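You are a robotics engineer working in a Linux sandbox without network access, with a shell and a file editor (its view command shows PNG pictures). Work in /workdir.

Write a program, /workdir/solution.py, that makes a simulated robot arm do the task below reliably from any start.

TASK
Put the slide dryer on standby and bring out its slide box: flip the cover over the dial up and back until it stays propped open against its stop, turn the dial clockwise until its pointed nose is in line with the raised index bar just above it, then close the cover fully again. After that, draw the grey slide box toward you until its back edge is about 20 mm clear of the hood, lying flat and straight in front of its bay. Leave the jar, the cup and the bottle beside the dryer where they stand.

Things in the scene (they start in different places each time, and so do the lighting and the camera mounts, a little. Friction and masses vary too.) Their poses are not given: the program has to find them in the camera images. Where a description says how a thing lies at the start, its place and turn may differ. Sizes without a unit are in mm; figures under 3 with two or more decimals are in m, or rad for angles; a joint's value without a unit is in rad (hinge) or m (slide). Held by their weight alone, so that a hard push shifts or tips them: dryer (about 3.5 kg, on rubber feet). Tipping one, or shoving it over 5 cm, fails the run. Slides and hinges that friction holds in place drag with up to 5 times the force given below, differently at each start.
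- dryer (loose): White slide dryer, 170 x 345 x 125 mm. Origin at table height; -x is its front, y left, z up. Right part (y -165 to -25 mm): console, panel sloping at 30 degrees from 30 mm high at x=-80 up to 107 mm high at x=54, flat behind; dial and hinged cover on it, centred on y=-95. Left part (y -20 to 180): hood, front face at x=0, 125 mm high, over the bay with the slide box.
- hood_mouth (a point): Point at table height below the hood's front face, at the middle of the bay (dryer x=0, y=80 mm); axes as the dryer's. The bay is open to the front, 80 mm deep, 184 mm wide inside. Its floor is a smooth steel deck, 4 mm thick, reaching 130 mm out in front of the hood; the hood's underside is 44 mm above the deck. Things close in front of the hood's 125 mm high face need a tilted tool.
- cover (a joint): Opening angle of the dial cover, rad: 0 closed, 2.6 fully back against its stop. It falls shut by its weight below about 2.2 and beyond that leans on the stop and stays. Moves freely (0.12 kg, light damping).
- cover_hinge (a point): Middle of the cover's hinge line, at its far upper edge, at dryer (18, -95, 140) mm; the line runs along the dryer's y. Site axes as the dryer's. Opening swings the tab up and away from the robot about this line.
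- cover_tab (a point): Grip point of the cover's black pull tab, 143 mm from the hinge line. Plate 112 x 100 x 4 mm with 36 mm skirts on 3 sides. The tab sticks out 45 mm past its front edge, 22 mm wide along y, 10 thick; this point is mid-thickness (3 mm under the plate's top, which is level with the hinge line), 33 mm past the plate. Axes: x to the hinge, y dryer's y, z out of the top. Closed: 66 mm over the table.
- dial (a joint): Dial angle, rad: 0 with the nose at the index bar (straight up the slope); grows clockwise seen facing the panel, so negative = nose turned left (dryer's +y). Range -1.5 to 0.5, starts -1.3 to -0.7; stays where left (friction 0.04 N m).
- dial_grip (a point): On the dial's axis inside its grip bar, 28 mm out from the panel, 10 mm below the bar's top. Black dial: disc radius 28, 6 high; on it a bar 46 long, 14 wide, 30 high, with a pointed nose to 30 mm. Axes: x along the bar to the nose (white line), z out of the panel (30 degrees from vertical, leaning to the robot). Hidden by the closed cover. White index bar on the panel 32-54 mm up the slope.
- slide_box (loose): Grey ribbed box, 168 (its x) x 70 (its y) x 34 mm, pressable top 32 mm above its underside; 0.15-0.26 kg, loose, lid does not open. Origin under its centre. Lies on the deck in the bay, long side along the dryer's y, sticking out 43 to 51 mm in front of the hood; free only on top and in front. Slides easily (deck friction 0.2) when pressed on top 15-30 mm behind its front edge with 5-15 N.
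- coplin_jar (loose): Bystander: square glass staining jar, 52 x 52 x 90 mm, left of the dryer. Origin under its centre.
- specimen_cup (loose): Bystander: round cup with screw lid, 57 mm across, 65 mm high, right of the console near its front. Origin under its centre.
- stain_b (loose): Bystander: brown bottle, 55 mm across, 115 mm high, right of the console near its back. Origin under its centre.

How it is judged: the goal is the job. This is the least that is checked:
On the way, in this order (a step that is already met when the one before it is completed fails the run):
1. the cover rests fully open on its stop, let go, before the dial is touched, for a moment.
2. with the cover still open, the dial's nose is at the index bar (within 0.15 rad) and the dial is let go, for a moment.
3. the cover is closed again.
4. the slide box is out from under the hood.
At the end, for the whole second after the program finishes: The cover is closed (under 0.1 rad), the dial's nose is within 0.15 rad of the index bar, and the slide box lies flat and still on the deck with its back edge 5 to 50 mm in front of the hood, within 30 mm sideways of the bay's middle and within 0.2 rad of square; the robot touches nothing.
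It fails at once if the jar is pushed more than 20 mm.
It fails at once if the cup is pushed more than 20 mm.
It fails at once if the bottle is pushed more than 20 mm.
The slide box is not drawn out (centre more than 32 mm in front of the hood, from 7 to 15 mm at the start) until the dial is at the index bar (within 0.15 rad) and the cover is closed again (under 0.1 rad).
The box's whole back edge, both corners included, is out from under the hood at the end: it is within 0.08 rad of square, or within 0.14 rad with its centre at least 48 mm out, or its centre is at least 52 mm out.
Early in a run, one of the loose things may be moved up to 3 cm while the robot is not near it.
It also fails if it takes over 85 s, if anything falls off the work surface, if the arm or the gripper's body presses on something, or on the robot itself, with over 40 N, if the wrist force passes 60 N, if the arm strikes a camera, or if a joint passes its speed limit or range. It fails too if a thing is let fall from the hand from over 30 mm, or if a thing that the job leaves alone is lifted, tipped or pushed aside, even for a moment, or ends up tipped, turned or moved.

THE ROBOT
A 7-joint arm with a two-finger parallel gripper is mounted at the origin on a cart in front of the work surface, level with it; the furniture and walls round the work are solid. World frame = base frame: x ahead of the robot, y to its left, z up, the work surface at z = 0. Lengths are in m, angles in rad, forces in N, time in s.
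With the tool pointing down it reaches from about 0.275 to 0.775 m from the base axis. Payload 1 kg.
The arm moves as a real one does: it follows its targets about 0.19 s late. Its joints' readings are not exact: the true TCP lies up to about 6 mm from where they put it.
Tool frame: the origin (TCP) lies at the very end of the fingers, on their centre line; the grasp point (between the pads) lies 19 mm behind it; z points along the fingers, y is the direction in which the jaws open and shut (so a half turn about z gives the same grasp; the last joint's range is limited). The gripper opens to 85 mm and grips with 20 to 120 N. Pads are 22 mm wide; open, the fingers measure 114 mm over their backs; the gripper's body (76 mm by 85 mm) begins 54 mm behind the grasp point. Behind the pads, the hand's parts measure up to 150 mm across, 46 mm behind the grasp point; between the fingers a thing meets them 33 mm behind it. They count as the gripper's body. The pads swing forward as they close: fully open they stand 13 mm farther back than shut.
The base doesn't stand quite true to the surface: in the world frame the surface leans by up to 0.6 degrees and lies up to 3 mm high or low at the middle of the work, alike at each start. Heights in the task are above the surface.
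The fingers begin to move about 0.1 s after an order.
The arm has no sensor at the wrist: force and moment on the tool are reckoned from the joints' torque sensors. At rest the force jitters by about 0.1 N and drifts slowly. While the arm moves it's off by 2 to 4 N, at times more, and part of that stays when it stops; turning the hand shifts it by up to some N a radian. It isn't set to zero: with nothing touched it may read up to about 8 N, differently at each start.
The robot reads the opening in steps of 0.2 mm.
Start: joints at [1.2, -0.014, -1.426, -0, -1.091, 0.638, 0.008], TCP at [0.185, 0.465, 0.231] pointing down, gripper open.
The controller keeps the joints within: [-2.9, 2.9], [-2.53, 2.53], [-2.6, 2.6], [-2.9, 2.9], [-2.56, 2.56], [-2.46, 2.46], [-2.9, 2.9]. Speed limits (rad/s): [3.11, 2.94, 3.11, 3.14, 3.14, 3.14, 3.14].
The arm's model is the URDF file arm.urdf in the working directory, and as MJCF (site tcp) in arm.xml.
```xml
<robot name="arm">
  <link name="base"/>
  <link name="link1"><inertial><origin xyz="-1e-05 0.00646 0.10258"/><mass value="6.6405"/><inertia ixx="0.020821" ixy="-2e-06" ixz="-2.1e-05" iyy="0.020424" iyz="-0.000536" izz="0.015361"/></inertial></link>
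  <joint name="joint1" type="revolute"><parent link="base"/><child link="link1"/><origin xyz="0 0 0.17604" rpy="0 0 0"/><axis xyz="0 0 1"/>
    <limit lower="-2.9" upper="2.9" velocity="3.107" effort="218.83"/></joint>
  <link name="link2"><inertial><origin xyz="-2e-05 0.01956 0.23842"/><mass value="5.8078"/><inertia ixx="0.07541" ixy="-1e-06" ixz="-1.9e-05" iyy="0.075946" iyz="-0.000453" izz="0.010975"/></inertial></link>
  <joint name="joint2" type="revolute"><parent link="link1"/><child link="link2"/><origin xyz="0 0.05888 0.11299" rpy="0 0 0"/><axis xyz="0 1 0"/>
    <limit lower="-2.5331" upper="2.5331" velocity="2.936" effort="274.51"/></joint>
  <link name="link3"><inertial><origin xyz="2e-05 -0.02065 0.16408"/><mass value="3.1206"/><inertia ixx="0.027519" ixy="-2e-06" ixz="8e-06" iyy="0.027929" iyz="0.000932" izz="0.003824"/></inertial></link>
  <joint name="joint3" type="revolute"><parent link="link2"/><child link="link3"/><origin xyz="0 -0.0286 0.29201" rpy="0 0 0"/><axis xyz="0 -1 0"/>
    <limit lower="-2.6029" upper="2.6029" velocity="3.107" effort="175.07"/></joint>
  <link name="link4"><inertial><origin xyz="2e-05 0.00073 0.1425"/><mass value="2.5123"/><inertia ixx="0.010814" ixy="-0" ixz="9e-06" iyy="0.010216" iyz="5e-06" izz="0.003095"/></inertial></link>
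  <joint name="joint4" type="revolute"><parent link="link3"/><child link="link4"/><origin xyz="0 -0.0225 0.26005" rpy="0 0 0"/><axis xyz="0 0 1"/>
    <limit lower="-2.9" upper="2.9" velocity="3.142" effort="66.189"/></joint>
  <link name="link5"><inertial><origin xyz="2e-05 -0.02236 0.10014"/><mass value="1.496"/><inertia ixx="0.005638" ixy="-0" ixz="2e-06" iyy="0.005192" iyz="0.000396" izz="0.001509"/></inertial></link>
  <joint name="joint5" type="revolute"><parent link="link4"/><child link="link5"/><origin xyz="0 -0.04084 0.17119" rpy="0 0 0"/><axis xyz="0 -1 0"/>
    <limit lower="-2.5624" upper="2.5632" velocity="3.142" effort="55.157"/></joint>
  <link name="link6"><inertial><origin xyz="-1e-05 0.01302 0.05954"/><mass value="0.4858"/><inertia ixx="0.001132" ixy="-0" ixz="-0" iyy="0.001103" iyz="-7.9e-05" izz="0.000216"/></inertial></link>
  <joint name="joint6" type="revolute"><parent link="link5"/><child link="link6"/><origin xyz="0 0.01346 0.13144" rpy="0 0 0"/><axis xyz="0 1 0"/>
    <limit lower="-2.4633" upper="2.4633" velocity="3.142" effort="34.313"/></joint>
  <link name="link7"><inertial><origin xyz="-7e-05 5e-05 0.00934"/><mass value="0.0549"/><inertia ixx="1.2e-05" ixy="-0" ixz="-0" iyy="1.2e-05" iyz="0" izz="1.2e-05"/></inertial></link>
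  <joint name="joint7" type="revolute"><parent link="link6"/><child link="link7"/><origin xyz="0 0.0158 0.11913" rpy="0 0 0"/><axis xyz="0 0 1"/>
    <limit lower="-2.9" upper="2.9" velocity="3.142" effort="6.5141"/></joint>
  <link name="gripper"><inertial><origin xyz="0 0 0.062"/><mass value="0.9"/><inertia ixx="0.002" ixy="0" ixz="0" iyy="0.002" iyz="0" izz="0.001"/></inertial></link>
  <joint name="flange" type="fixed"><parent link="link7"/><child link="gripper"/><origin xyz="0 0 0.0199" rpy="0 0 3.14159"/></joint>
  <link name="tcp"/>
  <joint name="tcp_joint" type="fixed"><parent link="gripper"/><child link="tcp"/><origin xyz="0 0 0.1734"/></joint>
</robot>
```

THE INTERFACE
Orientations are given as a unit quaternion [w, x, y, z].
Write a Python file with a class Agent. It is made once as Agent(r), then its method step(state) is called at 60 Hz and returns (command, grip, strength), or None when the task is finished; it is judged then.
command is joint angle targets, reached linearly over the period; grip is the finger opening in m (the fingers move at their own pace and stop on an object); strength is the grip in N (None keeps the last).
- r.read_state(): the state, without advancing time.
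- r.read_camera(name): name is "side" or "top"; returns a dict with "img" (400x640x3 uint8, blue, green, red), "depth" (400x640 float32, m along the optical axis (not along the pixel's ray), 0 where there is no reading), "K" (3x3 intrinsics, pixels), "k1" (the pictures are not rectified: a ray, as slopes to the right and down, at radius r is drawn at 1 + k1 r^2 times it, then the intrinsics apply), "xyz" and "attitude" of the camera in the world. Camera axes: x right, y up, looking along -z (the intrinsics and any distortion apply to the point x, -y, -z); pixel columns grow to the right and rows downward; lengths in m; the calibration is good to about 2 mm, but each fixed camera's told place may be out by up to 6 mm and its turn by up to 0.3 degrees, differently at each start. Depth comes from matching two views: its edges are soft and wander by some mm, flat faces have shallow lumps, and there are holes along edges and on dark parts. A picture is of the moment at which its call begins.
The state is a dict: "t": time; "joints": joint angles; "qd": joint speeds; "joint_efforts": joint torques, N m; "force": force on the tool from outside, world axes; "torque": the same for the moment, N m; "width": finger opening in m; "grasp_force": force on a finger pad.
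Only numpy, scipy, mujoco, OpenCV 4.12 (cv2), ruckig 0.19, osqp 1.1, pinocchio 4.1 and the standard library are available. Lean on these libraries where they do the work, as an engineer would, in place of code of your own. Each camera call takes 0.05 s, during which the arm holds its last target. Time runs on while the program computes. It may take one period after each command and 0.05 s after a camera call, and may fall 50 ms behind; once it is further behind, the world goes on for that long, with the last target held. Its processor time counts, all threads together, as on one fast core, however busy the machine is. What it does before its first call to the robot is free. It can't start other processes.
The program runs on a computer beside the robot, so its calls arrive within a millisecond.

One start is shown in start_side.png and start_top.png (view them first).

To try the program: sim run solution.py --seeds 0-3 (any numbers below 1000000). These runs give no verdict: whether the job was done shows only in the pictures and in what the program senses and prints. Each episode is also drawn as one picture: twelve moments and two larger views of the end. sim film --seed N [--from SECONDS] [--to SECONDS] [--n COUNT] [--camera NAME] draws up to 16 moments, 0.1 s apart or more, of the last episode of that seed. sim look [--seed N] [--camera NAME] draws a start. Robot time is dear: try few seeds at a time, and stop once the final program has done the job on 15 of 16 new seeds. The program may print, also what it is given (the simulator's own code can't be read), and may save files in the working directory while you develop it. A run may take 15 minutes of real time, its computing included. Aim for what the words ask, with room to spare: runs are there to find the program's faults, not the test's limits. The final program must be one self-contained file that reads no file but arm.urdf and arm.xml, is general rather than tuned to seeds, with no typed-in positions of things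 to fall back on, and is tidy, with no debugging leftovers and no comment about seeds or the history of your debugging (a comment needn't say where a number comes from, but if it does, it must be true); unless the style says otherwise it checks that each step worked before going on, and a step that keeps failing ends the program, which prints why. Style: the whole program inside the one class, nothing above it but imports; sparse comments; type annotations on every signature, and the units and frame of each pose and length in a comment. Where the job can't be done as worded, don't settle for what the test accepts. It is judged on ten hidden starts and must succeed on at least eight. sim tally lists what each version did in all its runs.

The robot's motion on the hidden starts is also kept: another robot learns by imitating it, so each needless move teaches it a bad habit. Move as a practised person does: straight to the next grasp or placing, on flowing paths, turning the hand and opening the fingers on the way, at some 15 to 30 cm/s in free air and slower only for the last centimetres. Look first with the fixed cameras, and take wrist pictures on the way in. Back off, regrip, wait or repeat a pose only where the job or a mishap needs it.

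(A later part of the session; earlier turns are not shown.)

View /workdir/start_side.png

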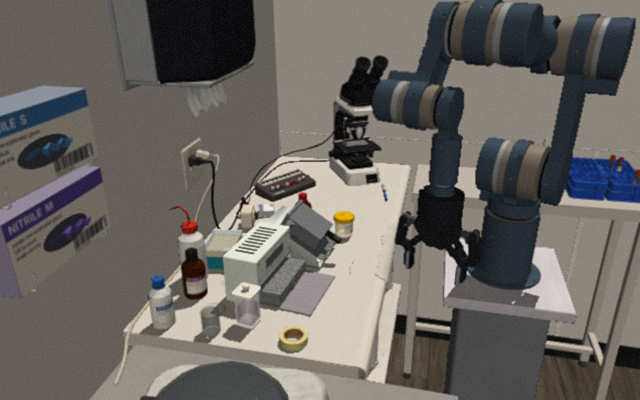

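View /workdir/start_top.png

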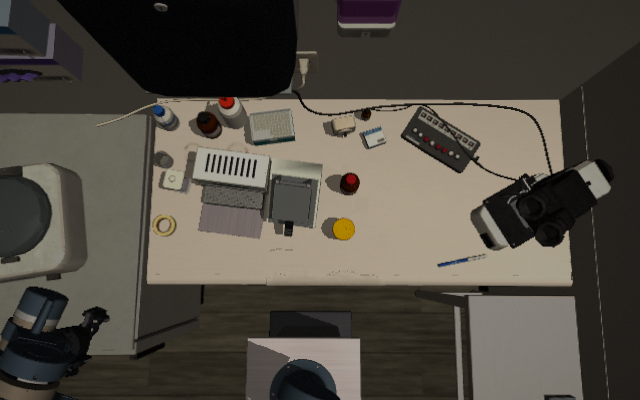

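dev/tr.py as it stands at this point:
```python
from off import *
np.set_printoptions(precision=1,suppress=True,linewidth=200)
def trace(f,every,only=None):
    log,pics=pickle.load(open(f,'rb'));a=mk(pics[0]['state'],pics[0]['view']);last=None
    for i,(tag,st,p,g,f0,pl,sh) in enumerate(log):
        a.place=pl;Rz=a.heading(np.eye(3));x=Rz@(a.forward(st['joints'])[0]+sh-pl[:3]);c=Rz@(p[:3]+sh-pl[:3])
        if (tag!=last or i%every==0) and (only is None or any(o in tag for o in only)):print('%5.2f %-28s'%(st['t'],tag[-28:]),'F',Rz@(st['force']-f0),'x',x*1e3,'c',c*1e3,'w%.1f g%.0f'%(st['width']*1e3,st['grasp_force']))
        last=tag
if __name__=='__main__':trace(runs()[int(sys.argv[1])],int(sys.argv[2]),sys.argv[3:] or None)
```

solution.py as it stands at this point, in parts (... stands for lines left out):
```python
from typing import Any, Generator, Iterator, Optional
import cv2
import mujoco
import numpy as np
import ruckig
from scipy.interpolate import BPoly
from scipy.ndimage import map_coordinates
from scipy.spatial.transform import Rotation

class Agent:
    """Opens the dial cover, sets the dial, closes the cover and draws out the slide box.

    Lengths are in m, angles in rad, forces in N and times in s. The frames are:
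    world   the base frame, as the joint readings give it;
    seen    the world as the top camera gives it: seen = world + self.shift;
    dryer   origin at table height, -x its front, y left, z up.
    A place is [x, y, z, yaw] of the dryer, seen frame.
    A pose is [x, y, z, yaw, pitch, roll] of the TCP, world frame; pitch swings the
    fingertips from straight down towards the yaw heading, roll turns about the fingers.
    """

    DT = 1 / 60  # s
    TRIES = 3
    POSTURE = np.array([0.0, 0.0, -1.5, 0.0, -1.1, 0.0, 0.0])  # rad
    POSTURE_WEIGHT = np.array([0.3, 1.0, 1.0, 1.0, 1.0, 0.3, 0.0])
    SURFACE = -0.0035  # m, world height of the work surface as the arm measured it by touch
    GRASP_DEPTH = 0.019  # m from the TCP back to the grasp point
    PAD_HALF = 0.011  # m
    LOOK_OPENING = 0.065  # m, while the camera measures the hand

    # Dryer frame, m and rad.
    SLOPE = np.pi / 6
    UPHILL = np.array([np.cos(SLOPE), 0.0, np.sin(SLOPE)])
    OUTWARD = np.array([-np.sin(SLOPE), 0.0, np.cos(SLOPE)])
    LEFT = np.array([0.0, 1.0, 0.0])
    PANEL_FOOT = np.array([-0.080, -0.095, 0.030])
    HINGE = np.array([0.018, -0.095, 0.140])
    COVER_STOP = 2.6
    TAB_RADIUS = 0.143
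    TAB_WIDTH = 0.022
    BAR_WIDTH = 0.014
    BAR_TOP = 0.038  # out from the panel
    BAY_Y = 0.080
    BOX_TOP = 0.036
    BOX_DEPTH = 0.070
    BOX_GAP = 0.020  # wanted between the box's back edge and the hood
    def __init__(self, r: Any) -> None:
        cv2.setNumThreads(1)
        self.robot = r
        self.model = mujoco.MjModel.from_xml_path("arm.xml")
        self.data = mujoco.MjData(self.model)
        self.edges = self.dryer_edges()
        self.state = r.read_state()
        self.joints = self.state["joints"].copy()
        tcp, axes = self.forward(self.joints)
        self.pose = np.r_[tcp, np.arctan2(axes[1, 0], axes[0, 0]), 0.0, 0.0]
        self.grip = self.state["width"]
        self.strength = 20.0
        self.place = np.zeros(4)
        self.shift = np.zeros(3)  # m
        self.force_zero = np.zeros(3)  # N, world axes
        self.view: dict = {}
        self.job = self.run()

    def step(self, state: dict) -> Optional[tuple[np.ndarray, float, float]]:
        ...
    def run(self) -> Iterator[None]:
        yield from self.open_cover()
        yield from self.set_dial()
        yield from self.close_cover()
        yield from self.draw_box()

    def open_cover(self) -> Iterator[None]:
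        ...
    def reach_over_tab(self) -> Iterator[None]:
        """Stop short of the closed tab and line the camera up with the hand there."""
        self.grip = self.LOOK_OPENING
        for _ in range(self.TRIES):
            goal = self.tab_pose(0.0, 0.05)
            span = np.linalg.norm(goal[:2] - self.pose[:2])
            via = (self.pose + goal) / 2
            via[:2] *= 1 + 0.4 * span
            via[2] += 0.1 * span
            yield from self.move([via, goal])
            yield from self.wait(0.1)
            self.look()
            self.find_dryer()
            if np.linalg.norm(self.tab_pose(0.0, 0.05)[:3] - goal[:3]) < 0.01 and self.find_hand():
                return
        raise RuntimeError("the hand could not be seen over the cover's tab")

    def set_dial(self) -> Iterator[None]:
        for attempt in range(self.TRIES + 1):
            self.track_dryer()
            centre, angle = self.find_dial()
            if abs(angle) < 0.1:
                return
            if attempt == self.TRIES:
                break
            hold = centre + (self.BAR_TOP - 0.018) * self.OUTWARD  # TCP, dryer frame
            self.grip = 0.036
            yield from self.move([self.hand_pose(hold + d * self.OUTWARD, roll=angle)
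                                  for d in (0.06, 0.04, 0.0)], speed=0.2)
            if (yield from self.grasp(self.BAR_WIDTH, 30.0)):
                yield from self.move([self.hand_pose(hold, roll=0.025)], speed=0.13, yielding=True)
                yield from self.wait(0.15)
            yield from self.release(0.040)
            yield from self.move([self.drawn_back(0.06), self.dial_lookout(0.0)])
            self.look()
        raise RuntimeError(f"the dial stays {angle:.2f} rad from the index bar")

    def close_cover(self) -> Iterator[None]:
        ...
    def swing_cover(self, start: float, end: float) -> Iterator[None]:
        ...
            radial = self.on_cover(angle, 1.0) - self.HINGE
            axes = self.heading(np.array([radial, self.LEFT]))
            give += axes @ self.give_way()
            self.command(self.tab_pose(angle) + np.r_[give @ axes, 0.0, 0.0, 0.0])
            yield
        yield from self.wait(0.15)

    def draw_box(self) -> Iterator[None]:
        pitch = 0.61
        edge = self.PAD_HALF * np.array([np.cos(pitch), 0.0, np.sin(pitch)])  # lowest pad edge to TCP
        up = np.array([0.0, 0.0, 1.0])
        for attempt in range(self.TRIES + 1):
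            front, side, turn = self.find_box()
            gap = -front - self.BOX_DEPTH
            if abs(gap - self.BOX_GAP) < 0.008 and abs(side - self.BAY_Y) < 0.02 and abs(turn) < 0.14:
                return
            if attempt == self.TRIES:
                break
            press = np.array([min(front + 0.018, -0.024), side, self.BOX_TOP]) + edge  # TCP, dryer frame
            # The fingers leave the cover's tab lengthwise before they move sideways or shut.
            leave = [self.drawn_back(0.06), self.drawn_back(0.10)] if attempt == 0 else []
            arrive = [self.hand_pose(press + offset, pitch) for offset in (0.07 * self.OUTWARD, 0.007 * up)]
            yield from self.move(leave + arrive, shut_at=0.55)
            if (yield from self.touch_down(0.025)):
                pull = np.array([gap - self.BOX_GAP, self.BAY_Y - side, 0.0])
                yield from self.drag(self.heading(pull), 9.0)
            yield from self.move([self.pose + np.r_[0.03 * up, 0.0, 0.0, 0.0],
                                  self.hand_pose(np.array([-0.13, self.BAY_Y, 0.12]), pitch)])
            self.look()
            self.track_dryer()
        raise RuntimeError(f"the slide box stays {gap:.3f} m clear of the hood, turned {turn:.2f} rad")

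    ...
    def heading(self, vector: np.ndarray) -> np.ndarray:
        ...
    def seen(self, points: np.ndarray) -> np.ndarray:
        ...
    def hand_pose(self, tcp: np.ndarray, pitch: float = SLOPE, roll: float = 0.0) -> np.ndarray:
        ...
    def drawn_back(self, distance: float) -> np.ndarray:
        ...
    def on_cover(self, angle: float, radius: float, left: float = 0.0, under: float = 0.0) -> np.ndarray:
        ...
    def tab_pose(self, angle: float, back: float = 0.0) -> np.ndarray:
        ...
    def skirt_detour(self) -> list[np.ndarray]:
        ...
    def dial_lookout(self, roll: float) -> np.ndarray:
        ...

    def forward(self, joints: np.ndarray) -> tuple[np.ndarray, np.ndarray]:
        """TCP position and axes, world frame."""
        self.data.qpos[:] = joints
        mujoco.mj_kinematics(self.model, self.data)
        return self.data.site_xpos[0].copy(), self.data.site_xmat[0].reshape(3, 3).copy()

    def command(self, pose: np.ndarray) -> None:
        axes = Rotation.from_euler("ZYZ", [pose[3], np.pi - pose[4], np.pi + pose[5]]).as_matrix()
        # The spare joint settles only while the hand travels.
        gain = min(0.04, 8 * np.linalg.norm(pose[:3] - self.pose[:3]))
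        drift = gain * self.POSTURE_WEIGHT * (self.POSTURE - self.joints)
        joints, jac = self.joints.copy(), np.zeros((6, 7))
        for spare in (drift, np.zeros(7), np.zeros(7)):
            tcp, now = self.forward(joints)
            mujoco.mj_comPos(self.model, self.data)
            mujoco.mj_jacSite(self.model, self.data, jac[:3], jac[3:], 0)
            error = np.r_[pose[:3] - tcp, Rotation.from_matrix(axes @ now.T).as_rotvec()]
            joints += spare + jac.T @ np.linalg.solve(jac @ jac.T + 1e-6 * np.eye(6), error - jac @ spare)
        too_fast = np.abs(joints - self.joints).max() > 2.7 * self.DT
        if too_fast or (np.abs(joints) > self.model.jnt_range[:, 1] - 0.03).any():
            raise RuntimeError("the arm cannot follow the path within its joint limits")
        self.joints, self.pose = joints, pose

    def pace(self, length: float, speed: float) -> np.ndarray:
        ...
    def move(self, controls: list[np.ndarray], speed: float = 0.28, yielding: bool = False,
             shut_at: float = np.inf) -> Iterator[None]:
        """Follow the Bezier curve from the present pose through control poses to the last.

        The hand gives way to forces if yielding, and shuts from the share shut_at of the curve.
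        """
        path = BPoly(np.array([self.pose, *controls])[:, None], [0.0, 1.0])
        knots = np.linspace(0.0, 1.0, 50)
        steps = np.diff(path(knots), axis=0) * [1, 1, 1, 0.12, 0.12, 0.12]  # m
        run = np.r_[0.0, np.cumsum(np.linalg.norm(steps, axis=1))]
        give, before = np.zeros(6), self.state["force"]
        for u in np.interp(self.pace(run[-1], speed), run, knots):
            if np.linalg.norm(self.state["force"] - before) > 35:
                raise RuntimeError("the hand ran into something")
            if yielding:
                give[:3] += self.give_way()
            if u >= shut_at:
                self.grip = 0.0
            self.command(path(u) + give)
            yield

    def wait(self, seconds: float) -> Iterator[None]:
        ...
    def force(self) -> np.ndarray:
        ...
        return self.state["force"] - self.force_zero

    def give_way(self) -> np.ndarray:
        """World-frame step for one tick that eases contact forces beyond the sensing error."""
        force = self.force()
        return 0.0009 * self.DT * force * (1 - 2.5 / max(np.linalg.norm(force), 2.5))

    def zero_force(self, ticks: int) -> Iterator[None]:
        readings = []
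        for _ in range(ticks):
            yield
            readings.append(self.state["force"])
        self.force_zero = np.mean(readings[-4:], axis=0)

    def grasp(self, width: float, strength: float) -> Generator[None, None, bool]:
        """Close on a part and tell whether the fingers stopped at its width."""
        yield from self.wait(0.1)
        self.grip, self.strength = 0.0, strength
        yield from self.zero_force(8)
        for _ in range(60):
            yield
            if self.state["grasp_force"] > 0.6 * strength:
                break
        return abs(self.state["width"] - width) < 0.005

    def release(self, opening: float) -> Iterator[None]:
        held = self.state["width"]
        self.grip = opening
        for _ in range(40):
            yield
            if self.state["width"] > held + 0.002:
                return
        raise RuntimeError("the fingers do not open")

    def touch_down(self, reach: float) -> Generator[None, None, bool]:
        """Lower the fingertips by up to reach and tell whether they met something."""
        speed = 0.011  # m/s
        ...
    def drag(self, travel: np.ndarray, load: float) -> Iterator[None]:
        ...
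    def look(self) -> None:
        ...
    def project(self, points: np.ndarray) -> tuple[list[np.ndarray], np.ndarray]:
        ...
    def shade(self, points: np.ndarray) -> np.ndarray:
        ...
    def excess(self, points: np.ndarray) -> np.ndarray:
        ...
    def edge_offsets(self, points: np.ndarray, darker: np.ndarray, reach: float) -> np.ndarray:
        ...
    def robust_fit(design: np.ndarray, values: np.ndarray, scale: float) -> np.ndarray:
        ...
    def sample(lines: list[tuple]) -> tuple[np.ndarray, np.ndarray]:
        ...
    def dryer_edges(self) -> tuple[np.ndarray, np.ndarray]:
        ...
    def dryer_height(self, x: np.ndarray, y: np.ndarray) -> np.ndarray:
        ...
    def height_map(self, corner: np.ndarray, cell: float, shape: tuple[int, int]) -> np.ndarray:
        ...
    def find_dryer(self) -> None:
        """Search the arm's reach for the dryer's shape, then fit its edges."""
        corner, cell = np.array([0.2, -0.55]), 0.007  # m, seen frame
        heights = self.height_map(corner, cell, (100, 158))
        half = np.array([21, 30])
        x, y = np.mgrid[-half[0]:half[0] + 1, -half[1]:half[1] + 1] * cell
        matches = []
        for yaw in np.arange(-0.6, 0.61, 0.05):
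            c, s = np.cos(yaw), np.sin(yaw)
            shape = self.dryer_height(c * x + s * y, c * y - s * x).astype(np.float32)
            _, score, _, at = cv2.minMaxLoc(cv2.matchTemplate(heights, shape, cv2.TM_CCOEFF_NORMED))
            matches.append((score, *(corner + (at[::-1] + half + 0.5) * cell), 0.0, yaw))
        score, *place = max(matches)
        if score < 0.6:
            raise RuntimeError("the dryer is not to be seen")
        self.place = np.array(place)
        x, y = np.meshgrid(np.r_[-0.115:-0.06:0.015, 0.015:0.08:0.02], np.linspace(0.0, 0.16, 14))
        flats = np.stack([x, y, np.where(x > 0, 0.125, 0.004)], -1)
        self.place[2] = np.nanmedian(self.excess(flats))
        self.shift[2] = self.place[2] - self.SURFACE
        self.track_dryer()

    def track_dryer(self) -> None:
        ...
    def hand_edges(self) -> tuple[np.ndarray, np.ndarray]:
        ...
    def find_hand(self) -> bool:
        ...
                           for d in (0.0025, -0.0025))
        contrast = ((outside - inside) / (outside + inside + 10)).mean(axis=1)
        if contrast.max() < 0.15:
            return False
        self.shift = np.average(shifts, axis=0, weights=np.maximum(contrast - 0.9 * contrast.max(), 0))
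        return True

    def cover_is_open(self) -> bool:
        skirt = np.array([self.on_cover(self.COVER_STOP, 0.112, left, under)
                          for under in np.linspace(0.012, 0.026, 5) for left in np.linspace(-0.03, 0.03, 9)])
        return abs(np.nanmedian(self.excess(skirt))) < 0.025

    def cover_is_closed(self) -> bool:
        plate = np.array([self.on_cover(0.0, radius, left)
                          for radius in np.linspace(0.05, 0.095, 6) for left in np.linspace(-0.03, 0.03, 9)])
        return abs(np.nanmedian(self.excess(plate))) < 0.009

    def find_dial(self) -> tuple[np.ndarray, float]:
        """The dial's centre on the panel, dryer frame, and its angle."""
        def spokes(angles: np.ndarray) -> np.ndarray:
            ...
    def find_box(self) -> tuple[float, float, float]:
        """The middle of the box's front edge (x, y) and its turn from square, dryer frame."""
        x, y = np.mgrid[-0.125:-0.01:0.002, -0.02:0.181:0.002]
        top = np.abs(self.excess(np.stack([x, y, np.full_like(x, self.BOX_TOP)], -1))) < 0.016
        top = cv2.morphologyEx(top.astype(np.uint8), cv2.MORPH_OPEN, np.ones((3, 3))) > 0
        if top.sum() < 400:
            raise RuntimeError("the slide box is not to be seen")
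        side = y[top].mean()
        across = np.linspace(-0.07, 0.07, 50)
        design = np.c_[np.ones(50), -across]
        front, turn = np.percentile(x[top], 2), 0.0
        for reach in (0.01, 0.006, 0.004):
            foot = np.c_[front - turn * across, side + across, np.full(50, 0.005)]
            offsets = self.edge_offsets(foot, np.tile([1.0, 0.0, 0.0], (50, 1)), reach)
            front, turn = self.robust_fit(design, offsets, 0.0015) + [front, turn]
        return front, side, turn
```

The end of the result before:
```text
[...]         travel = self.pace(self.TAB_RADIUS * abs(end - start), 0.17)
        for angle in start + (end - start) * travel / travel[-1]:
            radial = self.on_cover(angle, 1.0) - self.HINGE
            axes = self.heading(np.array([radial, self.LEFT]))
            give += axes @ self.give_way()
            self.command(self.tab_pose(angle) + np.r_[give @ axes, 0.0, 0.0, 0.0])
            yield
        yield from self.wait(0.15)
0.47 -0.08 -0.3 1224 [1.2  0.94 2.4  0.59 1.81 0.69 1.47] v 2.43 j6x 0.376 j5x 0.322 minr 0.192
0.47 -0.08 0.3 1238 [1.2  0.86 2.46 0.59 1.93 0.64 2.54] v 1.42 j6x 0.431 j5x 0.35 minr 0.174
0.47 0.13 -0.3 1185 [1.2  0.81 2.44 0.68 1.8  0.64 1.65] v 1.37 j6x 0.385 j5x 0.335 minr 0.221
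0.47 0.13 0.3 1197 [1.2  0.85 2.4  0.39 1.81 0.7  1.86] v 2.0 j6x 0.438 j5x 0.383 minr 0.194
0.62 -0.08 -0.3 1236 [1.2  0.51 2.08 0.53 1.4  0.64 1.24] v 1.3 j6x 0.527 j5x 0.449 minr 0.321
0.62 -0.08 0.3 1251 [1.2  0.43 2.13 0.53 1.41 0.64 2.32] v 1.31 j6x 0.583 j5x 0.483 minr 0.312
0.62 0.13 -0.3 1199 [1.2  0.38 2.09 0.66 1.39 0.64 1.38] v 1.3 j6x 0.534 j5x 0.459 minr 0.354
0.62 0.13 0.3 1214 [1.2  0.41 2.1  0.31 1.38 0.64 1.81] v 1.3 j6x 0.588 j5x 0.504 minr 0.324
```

```bash
cd /workdir; python - <<'E'
s=open('solution.py').read()
def R(a,b):
    global s
    assert a in s,a
    s=s.replace(a,b)
R('''        yield from self.set_dial()
        yield from self.close_cover()
        yield from self.draw_box()
''','''        angle = yield from self.set_dial()
        yield from self.close_cover()
        gap, turn = yield from self.draw_box()
        print(f"Done: dial {angle:.2f} rad from the index bar, cover closed, "
              f"box {1000 * gap:.0f} mm clear of the hood and {turn:.2f} rad from square")
''')
R('''    def set_dial(self) -> Iterator[None]:
''','''    def set_dial(self) -> Generator[None, None, float]:
''')
R('''            if abs(angle) < 0.1:
                return
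''','''            if abs(angle) < 0.08:
                return angle
''')
R("    def draw_box(self) -> Iterator[None]:\n        pitch = 0.61\n","    def draw_box(self) -> Generator[None, None, tuple[float, float]]:\n        pitch = 0.61  # rad, keeps the hand off the hood's face\n")
R("# lowest pad edge to TCP","# lowest pad edge to TCP, dryer axes")
R('''            if abs(gap - self.BOX_GAP) < 0.008 and abs(side - self.BAY_Y) < 0.02 and abs(turn) < 0.14:
                return
''','''            if abs(gap - self.BOX_GAP) < 0.006 and abs(side - self.BAY_Y) < 0.02:
                if abs(turn) > 0.08:
                    raise RuntimeError(f"the slide box is out but lies {turn:.2f} rad from square")
                return gap, turn
''')
R('''f"the slide box stays {gap:.3f} m clear of the hood, turned {turn:.2f} rad"''','''f"the slide box will not move into place: its back edge is {gap:.3f} m out"''')
R("self.BAY_Y - side, 0.0])\n","self.BAY_Y - side, 0.0])  # dryer axes\n")
R('''            yield from self.move([self.pose + np.r_[0.03 * up, 0.0, 0.0, 0.0],
                                  self.hand_pose(np.array([-0.13, self.BAY_Y, 0.12]), pitch)])
''','''            clear = np.array([-0.13, self.BAY_Y, 0.12])  # TCP, dryer frame, out of the camera's way
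            yield from self.move([self.pose + np.r_[0.03 * up, 0.0, 0.0, 0.0], self.hand_pose(clear, pitch)])
''')
R("self.hand_pose(hold, roll=0.025)], speed=0.13, yielding=True)\n","self.hand_pose(hold, roll=self.WIND_UP)], speed=0.13, yielding=True)\n")
R("    LOOK_OPENING =","    WIND_UP = 0.025  # rad by which the dial trails the hand's target\n    LOOK_OPENING =")
R("            via = (self.pose + goal) / 2\n","            via = (self.pose + goal) / 2  # bowed up and away from the base\n")
R("    dryer   origin at table height, -x its front, y left, z up.\n","    dryer   origin at table height, -x its front, y left, z up;\n    tool    origin at the TCP, z along the fingers, y across the jaws.\n")
R("        flats = np.stack([x, y, np.where(x > 0, 0.125, 0.004)], -1)\n","        flats = np.stack([x, y, np.where(x > 0, 0.125, 0.004)], -1)  # hood top and deck, dryer frame\n")
R("        x, y = np.mgrid[-0.125:-0.01:0.002, -0.02:0.181:0.002]\n","        x, y = np.mgrid[-0.125:-0.01:0.002, -0.02:0.181:0.002]  # over the deck\n")
R("    def cover_is_open(self) -> bool:\n",'    def cover_is_open(self) -> bool:\n        """Whether the front skirt shows where the stop holds it, dryer frame."""\n')
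R("    def cover_is_closed(self) -> bool:\n",'    def cover_is_closed(self) -> bool:\n        """Whether the plate shows lying over the panel, dryer frame."""\n')
R("    def command(self, pose: np.ndarray) -> None:\n",'    def command(self, pose: np.ndarray) -> None:\n        """Set the joint targets for a pose one tick from the last."""\n')
open('solution.py','w').write(s)
E
cat solution.py dev/hook.py > dev/fault.py; cat >> dev/fault.py <<'E'
_B=Agent
class Agent(_B):
    n={}
    def once(s,k):
        s.n[k]=s.n.get(k,0)+1;return s.n[k]==1
    def find_dryer(s):
        super().find_dryer()
        if s.once('d'):s.place[:2]+=[.022,-.02]
    def hand_pose(s,tcp,pitch=_A.SLOPE,roll=0.):
        if roll==s.WIND_UP and s.once('r'):roll=-.3
        return super().hand_pose(tcp,pitch,roll)
    def grasp(s,w,f):
        ok=yield from super().grasp(w,f)
        if s.pose[2]>.2 and s.once('g'):return False
        return ok
    def drag(s,t,l):
        yield from super().drag(t*(.5 if s.once('b') else 1),l)
E
sim run dev/fault.py --seeds 10-10; python dev/sm.py 1
```

```text
seed 10: ran (13.07 s)
  peaks (forces smoothed over 0.04 s; joint_speed as a share of its limit): {'wrist_N': 21.36, 'joint_speed': 0.31}
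  printed:
    0.00 track_dryer [ 0.5976 -0.0283 -0.0002 -0.1196] 8ms
    3.28 track_dryer [ 0.5973 -0.0282  0.0005 -0.1207] 7ms
    4.07 track_dryer [ 0.5976 -0.0282 -0.0003 -0.1191] 7ms
    4.07 find_hand (True, array([0.0007, 0.0028, 0.0032])) 15ms
    9.72 cover_is_open True 0ms
    9.72 track_dryer [ 0.5972 -0.0282 -0.0003 -0.1165] 7ms
    9.72 find_dial (array([-0.0196, -0.095 ,  0.0649]), -1.1199999999999997) 1ms
    Stopped: the hand ran into something
    /workdir/data/run_1799216733998675.pkl
seed 10 drawn, picture: /workdir/pics/film_28_10.png
1 run
998675 T11.8 open 34N g27 dial 24N g0 sh[0.7 2.8 3.2] crept[-0.4  0.1  2.6]
```

```bash
cd /workdir; python dev/tr.py -1 3 set_dial | tail -32;  python dev/tr.py -1 4 open_cover/grasp swing | head -30
```

```text
10.35 set_dial/move                F [-0.5  0.   0.7] x [-81.2 -97.3 177. ] c [-67.6 -94.9 148.3] w36.0 g0
10.40 set_dial/move                F [-0.6  0.4  1.2] x [-77.9 -97.5 170.9] c [-63.6 -94.9 141.2] w36.0 g0
10.45 set_dial/move                F [-0.1 -0.4 -0.1] x [-74.4 -97.5 164.6] c [-59.4 -95.  133.9] w36.0 g0
10.50 set_dial/move                F [-0.6 -0.3 -0.3] x [-70.7 -97.6 158.1] c [-55.  -95.  126.2] w36.0 g0
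10.55 set_dial/move                F [-0.3 -0.5  0.1] x [-66.8 -97.6 151.3] c [-50.3 -95.  118.1] w36.0 g0
10.60 set_dial/move                F [ 0.4 -0.6  0.7] x [-62.8 -97.6 143.9] c [-45.6 -95.  109.9] w36.0 g0
10.65 set_dial/move                F [-0.1 -1.3  0.8] x [-58.9 -97.6 135.9] c [-41.1 -95.  102.2] w36.0 g0
10.70 set_dial/move                F [-0.  -0.4  0.9] x [-55.2 -97.5 127.2] c [-37.2 -95.   95.4] w36.0 g0
10.75 set_dial/move                F [ 0.3 -1.1  1.8] x [-51.9 -97.3 118. ] c [-34.1 -95.   90. ] w36.0 g0
10.80 set_dial/move                F [ 0.7 -1.2  2. ] x [-48.7 -97.1 109.2] c [-31.9 -95.   86.1] w36.0 g0
10.85 set_dial/move                F [-0.  -1.5  1.2] x [-45.5 -97.  101.5] c [-30.5 -95.   83.8] w36.0 g0
10.90 set_dial/move                F [-0.7 -1.5  1.1] x [-42.4 -96.9  95.2] c [-29.8 -95.   82.6] w36.0 g0
10.95 set_dial/move                F [ 0.  -1.3  0.9] x [-39.8 -96.9  90.3] c [-29.6 -95.   82.2] w36.0 g0
11.00 set_dial/move                F [-0.5 -0.5  1.3] x [-37.3 -96.8  86.9] c [-29.6 -95.   82.2] w36.0 g0
11.02 set_dial/grasp/grasp/wait    F [-0.5 -1.1  1.3] x [-36.6 -96.7  86.1] c [-29.6 -95.   82.2] w36.0 g0
11.05 set_dial/grasp/grasp/wait    F [-0.9 -1.3  0.7] x [-35.2 -96.5  84.9] c [-29.6 -95.   82.2] w36.0 g0
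11.10 set_dial/grasp/grasp/wait    F [-0.8 -0.9  0.9] x [-33.4 -96.2  84. ] c [-29.6 -95.   82.2] w36.0 g0
11.12 _dial/grasp/grasp/zero_force F [-0.9 -1.2  1. ] x [-32.9 -96.1  83.8] c [-29.6 -95.   82.2] w36.0 g0
11.15 _dial/grasp/grasp/zero_force F [-0.4 -0.8  0.6] x [-32.1 -96.   83.6] c [-29.6 -95.   82.2] w36.0 g0
11.20 _dial/grasp/grasp/zero_force F [-0.4 -0.7  0.5] x [-31.2 -95.7  83.5] c [-29.6 -95.   82.2] w36.0 g0
11.25 set_dial/grasp/grasp         F [-0.3 -0.1 -0.2] x [-30.5 -95.6  83.5] c [-29.6 -95.   82.2] w32.5 g0
11.30 set_dial/grasp/grasp         F [-0.2 -0.1 -0. ] x [-30.1 -95.4  83.4] c [-29.6 -95.   82.2] w25.1 g0
11.35 set_dial/grasp/grasp         F [-0.1 -0.1 -0. ] x [-29.9 -95.3  83.3] c [-29.6 -95.   82.2] w17.8 g0
11.38 set_dial/move                F [-17.9   3.3  16.1] x [-30.3 -95.   82.9] c [-29.8 -95.   82.4] w13.3 g34
11.40 set_dial/move                F [-16.7   0.2  12.7] x [-30.2 -94.9  82.9] c [-30.1 -95.   82.6] w13.3 g33
11.45 set_dial/move                F [-17.3  -0.4  13.7] x [-30.2 -94.9  82.9] c [-30.7 -95.   83.2] w13.3 g33
11.50 set_dial/move                F [-16.8  -0.7  13.7] x [-30.2 -94.9  82.9] c [-31.4 -95.   83.7] w13.3 g33
11.55 set_dial/move                F [-14.5  -1.   13.2] x [-30.3 -94.9  82.9] c [-32.  -95.   84.2] w13.3 g33
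11.60 set_dial/move                F [-12.2  -1.8  13. ] x [-30.3 -94.9  82.9] c [-32.5 -95.1  84.7] w13.3 g33
11.65 set_dial/move                F [-9.7 -2.7 12.9] x [-30.4 -94.9  82.9] c [-32.9 -95.2  85.2] w13.3 g33
11.70 set_dial/move                F [-3.9 -3.7  3.5] x [-30.4 -94.9  83. ] c [-33.2 -95.3  85.5] w13.3 g32
11.75 set_dial/move                F [ 3.6 -4.9 -9.6] x [-30.5 -94.9  83.2] c [-33.1 -95.4  85.3] w13.3 g31
 4.88 open_cover/grasp/grasp/wait  F [0.3 4.7 1.8] x [-99.8 -94.9  51.7] c [-93.1 -95.   50.4] w64.9 g0
 4.95 open_cover/grasp/grasp/wait  F [0.6 5.1 1.6] x [-97.5 -94.9  50.2] c [-93.1 -95.   50.4] w64.9 g0
 4.98 cover/grasp/grasp/zero_force F [0.4 5.2 1.4] x [-96.5 -95.   50.1] c [-93.1 -95.   50.4] w64.9 g0
 5.02 cover/grasp/grasp/zero_force F [0.7 5.3 1.6] x [-95.7 -95.   50.1] c [-93.1 -95.   50.4] w64.9 g0
 5.08 cover/grasp/grasp/zero_force F [0.6 5.1 1.6] x [-94.5 -95.1  50.4] c [-93.1 -95.   50.4] w64.9 g0
 5.12 open_cover/grasp/grasp       F [-0.1 -0.   0. ] x [-94.1 -95.1  50.7] c [-93.1 -95.   50.4] w61.4 g0
 5.15 open_cover/grasp/grasp       F [-0.1 -0.2  0. ] x [-93.8 -95.1  50.8] c [-93.1 -95.   50.4] w56.9 g0
 5.22 open_cover/grasp/grasp       F [-0.1 -0.2  0.1] x [-93.4 -95.1  51. ] c [-93.1 -95.   50.4] w46.9 g0
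 5.28 open_cover/grasp/grasp       F [-0.2 -0.1  0. ] x [-93.2 -95.   50.9] c [-93.1 -95.   50.4] w36.7 g0
 5.35 open_cover/grasp/grasp       F [-0.1 -0.2 -0.3] x [-93.2 -95.   50.8] c [-93.1 -95.   50.4] w26.8 g0
 5.38 open_cover/swing_cover       F [-10.5 -31.9   4.3] x [-93.1 -95.4  50.8] c [-93.2 -95.4  50.4] w21.8 g15
 5.42 open_cover/swing_cover       F [ -9.9 -12.2   6.9] x [-93.1 -95.6  50.8] c [-93.4 -95.8  50.4] w21.6 g26
 5.48 open_cover/swing_cover       F [ -9.8 -12.    6.6] x [-93.1 -95.6  50.8] c [-94.1 -96.4  51.1] w21.6 g26
 5.55 open_cover/swing_cover       F [-9.1 -8.   6.5] x [-93.1 -95.7  50.8] c [-95.8 -97.   53.6] w21.6 g26
 5.62 open_cover/swing_cover       F [-5.9 -5.4  6. ] x [-93.2 -95.8  50.8] c [-98.8 -97.2  58.8] w21.6 g26
 5.68 open_cover/swing_cover       F [ 2.1 -3.1 -0.5] x [-93.6 -95.8  51.5] c [-102.6  -97.3   66.7] w21.6 g25
 5.75 open_cover/swing_cover       F [ 5.3 -1.9 -1.1] x [-95.6 -95.8  54.6] c [-106.4  -97.4   76.6] w21.6 g25
 5.82 open_cover/swing_cover       F [ 3.6  0.  -2.1] x [-98.8 -95.8  60.7] c [-109.6  -97.4   87.4] w21.6 g25
 5.88 open_cover/swing_cover       F [ 4.  -2.5 -2.9] x [-102.4  -95.7   68.8] c [-111.9  -97.4   98.3] w21.6 g25
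 5.95 open_cover/swing_cover       F [ 3.8 -6.7 -3. ] x [-105.8  -95.4   77.8] c [-113.3  -97.6  109.5] w21.6 g25
 6.02 open_cover/swing_cover       F [ 3.1 -5.1 -3.2] x [-108.7  -95.5   87.8] c [-113.9  -97.8  120.7] w21.6 g25
 6.08 open_cover/swing_cover       F [ 1.7 -4.3 -3.8] x [-110.9  -95.4   98.3] c [-113.6  -98.   131.8] w21.6 g25
 6.15 open_cover/swing_cover       F [ 2.4 -1.8 -3.3] x [-112.4  -95.5  109.2] c [-112.4  -98.1  143. ] w21.6 g25
 6.22 open_cover/swing_cover       F [ 0.8  3.1 -3.7] x [-112.9  -95.5  120.6] c [-110.4  -98.1  154. ] w21.6 g26
 6.28 open_cover/swing_cover       F [ 1.4  7.8 -3.6] x [-112.5  -95.7  132.1] c [-107.4  -97.8  164.8] w21.6 g26
 6.35 open_cover/swing_cover       F [ 1.7  9.  -3.4] x [-111.2  -96.1  143.4] c [-103.6  -97.4  175.3] w21.6 g27
 6.42 open_cover/swing_cover       F [ 1.7  9.2 -4. ] x [-109.   -96.4  154.4] c [-99.  -97.  185.4] w21.6 g27
 6.48 open_cover/swing_cover       F [ 3.1  8.1 -4.2] x [-105.8  -96.4  165.9] c [-93.6 -96.6 195.2] w21.6 g27
 6.55 open_cover/swing_cover       F [ 4.7  7.  -4.5] x [-101.2  -96.3  178.4] c [-87.3 -96.3 204.4] w21.6 g27
 6.62 open_cover/swing_cover       F [ 8.9  5.2 -7.2] x [-96.1 -96.3 189.8] c [-80.2 -96.  212.9] w21.6 g27
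```

```bash
cd /workdir; python - <<'E'
s=open('solution.py').read()
def R(a,b):
    global s
    assert a in s,a
    s=s.replace(a,b)
R('''give, before = np.zeros(6), self.state["force"]''','give = np.zeros(6)')
R('''self.state["force"] - before) > 35''','''self.state["force"] - self.force_idle) > 40''')
R('''        self.force_zero = np.zeros(3)  # N, world axes
''','''        self.force_idle = self.force_zero = self.state["force"]  # N, world axes
''')
a=s.index("    def zero_force(");b=s.index("    def release(")
s=s[:a]+'''    def grasp(self, width: float, strength: float) -> Generator[None, None, bool]:
        """Close on a part, gently at the last, and tell whether the fingers stopped at its width."""
        yield from self.wait(0.1)
        self.strength = strength
        readings = []
        for _ in range(70):
            speed = 0.15 if self.grip > width + 0.008 else 0.04  # m/s
            self.grip = max(0.0, self.grip - speed * self.DT)
            yield
            if self.state["width"] > width + 0.010:
                readings.append(self.state["force"])
                self.force_zero = np.mean(readings[-4:], axis=0)
            if self.state["grasp_force"] > 0.6 * strength:
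                break
        self.grip = 0.0
        return abs(self.state["width"] - width) < 0.005

'''+s[b:]
open('solution.py','w').write(s)
E
sed -n '/^_B=Agent/,$p' dev/fault.py > dev/fault_tail.py; cat solution.py dev/hook.py dev/fault_tail.py > dev/fault.py
sim run dev/fault.py --seeds 10-10 | grep -v track_; python dev/sm.py 1;  python dev/tr.py -1 3 grasp | grep -v wait | awk '$0~/w(1[0-9]|2[0-6])\./' | head -40
```

```text
seed 10: ran (36.47 s)
  peaks (forces smoothed over 0.04 s; joint_speed as a share of its limit): {'wrist_N': 20.31, 'joint_speed': 0.38}
  printed:
    4.07 find_hand (True, array([0.0007, 0.0028, 0.0032])) 15ms
    9.88 cover_is_open True 0ms
    9.88 find_dial (array([-0.0196, -0.095 ,  0.0649]), -1.1149999999999995) 0ms
    14.17 find_dial (array([-0.0192, -0.095 ,  0.0651]), -0.324999999999999) 0ms
    17.90 find_dial (array([-0.0192, -0.095 ,  0.0651]), 0.025000000000001354) 3ms
    21.52 cover_is_closed False 0ms
    21.52 cover_is_open True 0ms
    26.45 cover_is_closed True 0ms
    26.45 find_box [-0.0452  0.0755  0.0141] 3ms
    31.08 find_box [-0.0664  0.0791  0.0219] 3ms
    35.12 find_box [-0.0887  0.0801  0.0352] 4ms
    Done: dial 0.03 rad from the index bar, cover closed, box 19 mm clear of the hood and 0.04 rad from square
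    /workdir/data/run_1799216817647575.pkl
seed 10 drawn, picture: /workdir/pics/film_29_10.png
1 run
647575 T35.1 open 19N g22 dial 22N g0 close 11N g24 drag 6-17 ztouch -0.8 shut [-2.9 -1.2 -0.5] sh[0.7 2.8 3.2] crept[-0.5  0.6 -0.2] plate -41.8 plate 1.0
 5.45 open_cover/grasp/grasp       F [0.1 0.1 0.1] x [-93.1 -95.   50.6] c [-93.1 -95.   50.4] w24.9 g0
 5.50 open_cover/grasp/grasp       F [ -7.4 -19.8   3.4] x [-93.1 -95.2  50.7] c [-93.1 -95.   50.4] w23.2 g10
11.50 set_dial/grasp/grasp         F [-0.1 -0.2  0.4] x [-30.  -95.3  83.3] c [-29.6 -95.   82.2] w21.1 g0
11.55 set_dial/grasp/grasp         F [0.1 0.1 0.2] x [-29.9 -95.3  83.1] c [-29.6 -95.   82.2] w18.7 g0
11.60 set_dial/grasp/grasp         F [0.  0.1 0.3] x [-29.8 -95.2  82.9] c [-29.6 -95.   82.2] w16.6 g0
11.65 set_dial/grasp/grasp         F [-10.    2.4   5.3] x [-30.  -94.9  82.6] c [-29.6 -95.   82.2] w14.7 g6
15.65 set_dial/grasp/grasp         F [ 0.3  0.1 -0.1] x [-29.6 -96.3  83.9] c [-29.2 -95.   82.4] w25.1 g0
15.70 set_dial/grasp/grasp         F [ 0.1  0.1 -0. ] x [-29.4 -96.1  83.8] c [-29.2 -95.   82.4] w20.1 g0
15.75 set_dial/grasp/grasp         F [ 0.1 -0.   0.2] x [-29.3 -95.8  83.5] c [-29.2 -95.   82.4] w18.0 g0
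15.80 set_dial/grasp/grasp         F [ 0.2  0.1 -0. ] x [-29.3 -95.6  83.3] c [-29.2 -95.   82.4] w15.9 g0
15.85 set_dial/grasp/grasp         F [ -6.2 -12.9   7.4] x [-29.  -95.7  83.3] c [-29.2 -95.   82.4] w14.0 g6
19.80 close_cover/grasp/grasp      F [-0.3 -0.1 -0.1] x [ 93.  -95.1 249.7] c [ 93.2 -95.  248.4] w26.3 g0
19.85 close_cover/grasp/grasp      F [-1.4 -4.1  3.1] x [ 93.1 -95.2 249.5] c [ 93.2 -95.  248.4] w24.4 g2
19.90 close_cover/grasp/grasp      F [-3.5 -6.7  3.8] x [ 93.2 -96.1 249.5] c [ 93.2 -95.  248.4] w22.3 g3
23.45 close_cover/grasp/grasp      F [-0.8 -3.2  2.9] x [ 93.  -95.  249.4] c [ 93.2 -95.  248.4] w24.9 g2
23.50 close_cover/grasp/grasp      F [-3.4 -6.5  3.7] x [ 93.1 -95.9 249.4] c [ 93.2 -95.  248.4] w23.0 g3
```

```bash
cd /workdir; sed -n '1,66p;168,345p' solution.py; awk 'length>115' solution.py
```

```text
from typing import Any, Generator, Iterator, Optional

import cv2
import mujoco
import numpy as np
import ruckig
from scipy.interpolate import BPoly
from scipy.ndimage import map_coordinates
from scipy.spatial.transform import Rotation


class Agent:
    """Opens the dial cover, sets the dial, closes the cover and draws out the slide box.

    Lengths are in m, angles in rad, forces in N and times in s. The frames are:
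    world   the base frame, as the joint readings give it;
    seen    the world as the top camera gives it: seen = world + self.shift;
    dryer   origin at table height, -x its front, y left, z up;
    tool    origin at the TCP, z along the fingers, y across the jaws.
    A place is [x, y, z, yaw] of the dryer, seen frame.
    A pose is [x, y, z, yaw, pitch, roll] of the TCP, world frame; pitch swings the
    fingertips from straight down towards the yaw heading, roll turns about the fingers.
    """

    DT = 1 / 60  # s
    TRIES = 3
    POSTURE = np.array([0.0, 0.0, -1.5, 0.0, -1.1, 0.0, 0.0])  # rad
    POSTURE_WEIGHT = np.array([0.3, 1.0, 1.0, 1.0, 1.0, 0.3, 0.0])
    SURFACE = -0.0035  # m, world height of the work surface as the arm measured it by touch
    GRASP_DEPTH = 0.019  # m from the TCP back to the grasp point
    PAD_HALF = 0.011  # m
    WIND_UP = 0.025  # rad by which the dial trails the hand's target
    LOOK_OPENING = 0.065  # m, while the camera measures the hand

    # Dryer frame, m and rad.
    SLOPE = np.pi / 6
    UPHILL = np.array([np.cos(SLOPE), 0.0, np.sin(SLOPE)])
    OUTWARD = np.array([-np.sin(SLOPE), 0.0, np.cos(SLOPE)])
    LEFT = np.array([0.0, 1.0, 0.0])
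    PANEL_FOOT = np.array([-0.080, -0.095, 0.030])
    HINGE = np.array([0.018, -0.095, 0.140])
    COVER_STOP = 2.6
    TAB_RADIUS = 0.143
    TAB_WIDTH = 0.022
    BAR_WIDTH = 0.014
    BAR_TOP = 0.038  # out from the panel
    BAY_Y = 0.080
    BOX_TOP = 0.036
    BOX_DEPTH = 0.070
    BOX_GAP = 0.020  # wanted between the box's back edge and the hood

    def __init__(self, r: Any) -> None:
        cv2.setNumThreads(1)
        self.robot = r
        self.model = mujoco.MjModel.from_xml_path("arm.xml")
        self.data = mujoco.MjData(self.model)
        self.edges = self.dryer_edges()
        self.state = r.read_state()
        self.joints = self.state["joints"].copy()
        tcp, axes = self.forward(self.joints)
        self.pose = np.r_[tcp, np.arctan2(axes[1, 0], axes[0, 0]), 0.0, 0.0]
        self.grip = self.state["width"]
        self.strength = 20.0
        self.place = np.zeros(4)
        self.shift = np.zeros(3)  # m
        self.force_idle = self.force_zero = self.state["force"]  # N, world axes

    def swing_cover(self, start: float, end: float) -> Iterator[None]:
        """Carry the held tab between two cover angles; it pivots between the pads."""
        give = np.zeros(2)  # m, away from the hinge and to the left
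        travel = self.pace(self.TAB_RADIUS * abs(end - start), 0.17)
        for angle in start + (end - start) * travel / travel[-1]:
            radial = self.on_cover(angle, 1.0) - self.HINGE
            axes = self.heading(np.array([radial, self.LEFT]))
            give += axes @ self.give_way()
            self.command(self.tab_pose(angle) + np.r_[give @ axes, 0.0, 0.0, 0.0])
            yield
        yield from self.wait(0.15)

    def draw_box(self) -> Generator[None, None, tuple[float, float]]:
        pitch = 0.61  # rad, keeps the hand off the hood's face
        edge = self.PAD_HALF * np.array([np.cos(pitch), 0.0, np.sin(pitch)])  # lowest pad edge to TCP, dryer axes
        up = np.array([0.0, 0.0, 1.0])
        for attempt in range(self.TRIES + 1):
            front, side, turn = self.find_box()
            gap = -front - self.BOX_DEPTH
            if abs(gap - self.BOX_GAP) < 0.006 and abs(side - self.BAY_Y) < 0.02:
                if abs(turn) > 0.08:
                    raise RuntimeError(f"the slide box is out but lies {turn:.2f} rad from square")
                return gap, turn
            if attempt == self.TRIES:
                break
            press = np.array([min(front + 0.018, -0.024), side, self.BOX_TOP]) + edge  # TCP, dryer frame
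            # The fingers leave the cover's tab lengthwise before they move sideways or shut.
            leave = [self.drawn_back(0.06), self.drawn_back(0.10)] if attempt == 0 else []
            arrive = [self.hand_pose(press + offset, pitch) for offset in (0.07 * self.OUTWARD, 0.007 * up)]
            yield from self.move(leave + arrive, shut_at=0.55)
            if (yield from self.touch_down(0.025)):
                pull = np.array([gap - self.BOX_GAP, self.BAY_Y - side, 0.0])  # dryer axes
                yield from self.drag(self.heading(pull), 9.0)
            clear = np.array([-0.13, self.BAY_Y, 0.12])  # TCP, dryer frame, out of the camera's way
            yield from self.move([self.pose + np.r_[0.03 * up, 0.0, 0.0, 0.0], self.hand_pose(clear, pitch)])
            self.look()
            self.track_dryer()
        raise RuntimeError(f"the slide box will not move into place: its back edge is {gap:.3f} m out")

    # Poses

    def heading(self, vector: np.ndarray) -> np.ndarray:
        """Turn vectors from the dryer's axes to the world's."""
        c, s = np.cos(self.place[3]), np.sin(self.place[3])
        return vector @ np.array([[c, s, 0.0], [-s, c, 0.0], [0.0, 0.0, 1.0]])

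    def seen(self, points: np.ndarray) -> np.ndarray:
        """Dryer-frame points in the seen frame."""
        return self.heading(points) + self.place[:3]

    def hand_pose(self, tcp: np.ndarray, pitch: float = SLOPE, roll: float = 0.0) -> np.ndarray:
        """Pose for a dryer-frame TCP position."""
        return np.r_[self.seen(tcp) - self.shift, self.place[3], pitch, roll]

    def drawn_back(self, distance: float) -> np.ndarray:
        """The present pose, moved straight out from the panel."""
        return self.pose + np.r_[distance * self.heading(self.OUTWARD), 0.0, 0.0, 0.0]

    def on_cover(self, angle: float, radius: float, left: float = 0.0, under: float = 0.0) -> np.ndarray:
        """Dryer-frame point, given from the hinge's middle and below the plate's top."""
        c, s = np.cos(angle - self.SLOPE), np.sin(angle - self.SLOPE)
        return self.HINGE + [-radius * c - under * s, left, radius * s - under * c]

    def tab_pose(self, angle: float, back: float = 0.0) -> np.ndarray:
        """Pose holding the tab at a cover angle, or drawn back from it along the fingers."""
        tab = self.on_cover(angle, self.TAB_RADIUS - 0.002, under=0.003)
        return self.hand_pose(tab + (back - self.GRASP_DEPTH) * self.OUTWARD)

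    def skirt_detour(self) -> list[np.ndarray]:
        """Control poses that lead from the open cover's tab over its front skirt."""
        return [self.tab_pose(self.COVER_STOP, 0.08),
                self.hand_pose(self.HINGE + [-0.05, 0.0, 0.16])]

    def dial_lookout(self, roll: float) -> np.ndarray:
        """Pose over the panel from which the hand does not hide the dial."""
        return self.hand_pose(self.PANEL_FOOT + 0.07 * self.UPHILL + 0.15 * self.OUTWARD, roll=roll)

    # Motion

    def forward(self, joints: np.ndarray) -> tuple[np.ndarray, np.ndarray]:
        """TCP position and axes, world frame."""
        self.data.qpos[:] = joints
        mujoco.mj_kinematics(self.model, self.data)
        return self.data.site_xpos[0].copy(), self.data.site_xmat[0].reshape(3, 3).copy()

    def command(self, pose: np.ndarray) -> None:
        """Set the joint targets for a pose one tick from the last."""
        axes = Rotation.from_euler("ZYZ", [pose[3], np.pi - pose[4], np.pi + pose[5]]).as_matrix()
        # The spare joint settles only while the hand travels.
        gain = min(0.04, 8 * np.linalg.norm(pose[:3] - self.pose[:3]))
        drift = gain * self.POSTURE_WEIGHT * (self.POSTURE - self.joints)
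        joints, jac = self.joints.copy(), np.zeros((6, 7))
        for spare in (drift, np.zeros(7), np.zeros(7)):
            tcp, now = self.forward(joints)
            mujoco.mj_comPos(self.model, self.data)
            mujoco.mj_jacSite(self.model, self.data, jac[:3], jac[3:], 0)
            error = np.r_[pose[:3] - tcp, Rotation.from_matrix(axes @ now.T).as_rotvec()]
            joints += spare + jac.T @ np.linalg.solve(jac @ jac.T + 1e-6 * np.eye(6), error - jac @ spare)
        too_fast = np.abs(joints - self.joints).max() > 2.7 * self.DT
        if too_fast or (np.abs(joints) > self.model.jnt_range[:, 1] - 0.03).any():
            raise RuntimeError("the arm cannot follow the path within its joint limits")
        self.joints, self.pose = joints, pose

    def pace(self, length: float, speed: float) -> np.ndarray:
        """Distance covered at each tick of a jerk-limited move from rest to rest."""
        limits, trajectory = ruckig.InputParameter(1), ruckig.Trajectory(1)
        limits.current_position, limits.target_position = [0.0], [length]
        limits.max_velocity, limits.max_acceleration, limits.max_jerk = [speed], [0.7], [4.0]
        ruckig.Ruckig(1).calculate(limits, trajectory)
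        times = np.arange(self.DT, trajectory.duration + self.DT, self.DT)
        return np.array([trajectory.at_time(min(t, trajectory.duration))[0][0] for t in times])

    def move(self, controls: list[np.ndarray], speed: float = 0.28, yielding: bool = False,
             shut_at: float = np.inf) -> Iterator[None]:
        """Follow the Bezier curve from the present pose through control poses to the last.

        The hand gives way to forces if yielding, and shuts from the share shut_at of the curve.
        """
        path = BPoly(np.array([self.pose, *controls])[:, None], [0.0, 1.0])
        knots = np.linspace(0.0, 1.0, 50)
        steps = np.diff(path(knots), axis=0) * [1, 1, 1, 0.12, 0.12, 0.12]  # m
        run = np.r_[0.0, np.cumsum(np.linalg.norm(steps, axis=1))]
        give = np.zeros(6)
        for u in np.interp(self.pace(run[-1], speed), run, knots):
            if np.linalg.norm(self.state["force"] - self.force_idle) > 40:
                raise RuntimeError("the hand ran into something")
            if yielding:
                give[:3] += self.give_way()
            if u >= shut_at:
                self.grip = 0.0
            self.command(path(u) + give)
            yield

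    def wait(self, seconds: float) -> Iterator[None]:
        for _ in range(round(seconds / self.DT)):
            yield

    def force(self) -> np.ndarray:
        """Contact force on the tool, world axes."""
        return self.state["force"] - self.force_zero

    def give_way(self) -> np.ndarray:
        """World-frame step for one tick that eases contact forces beyond the sensing error."""
        force = self.force()
        return 0.0009 * self.DT * force * (1 - 2.5 / max(np.linalg.norm(force), 2.5))

    def grasp(self, width: float, strength: float) -> Generator[None, None, bool]:
        """Close on a part, gently at the last, and tell whether the fingers stopped at its width."""
        yield from self.wait(0.1)
        self.strength = strength
        readings = []
        for _ in range(70):
            speed = 0.15 if self.grip > width + 0.008 else 0.04  # m/s
            self.grip = max(0.0, self.grip - speed * self.DT)
            yield
            if self.state["width"] > width + 0.010:
                readings.append(self.state["force"])
                self.force_zero = np.mean(readings[-4:], axis=0)
            if self.state["grasp_force"] > 0.6 * strength:
                break
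        self.grip = 0.0
        return abs(self.state["width"] - width) < 0.005

    def release(self, opening: float) -> Iterator[None]:
        held = self.state["width"]
        self.grip = opening
        for _ in range(40):
            yield
            if self.state["width"] > held + 0.002:
                return
        raise RuntimeError("the fingers do not open")

    def touch_down(self, reach: float) -> Generator[None, None, bool]:
        """Lower the fingertips by up to reach and tell whether they met something."""
        speed = 0.011  # m/s
        sink = np.array([0.0, 0.0, speed * self.DT, 0.0, 0.0, 0.0])
        readings = []
        line = centre + self.BAR_TOP * self.OUTWARD + spokes(angles)[:, None] * np.linspace(0.008, 0.024, 9)[:, None]
```

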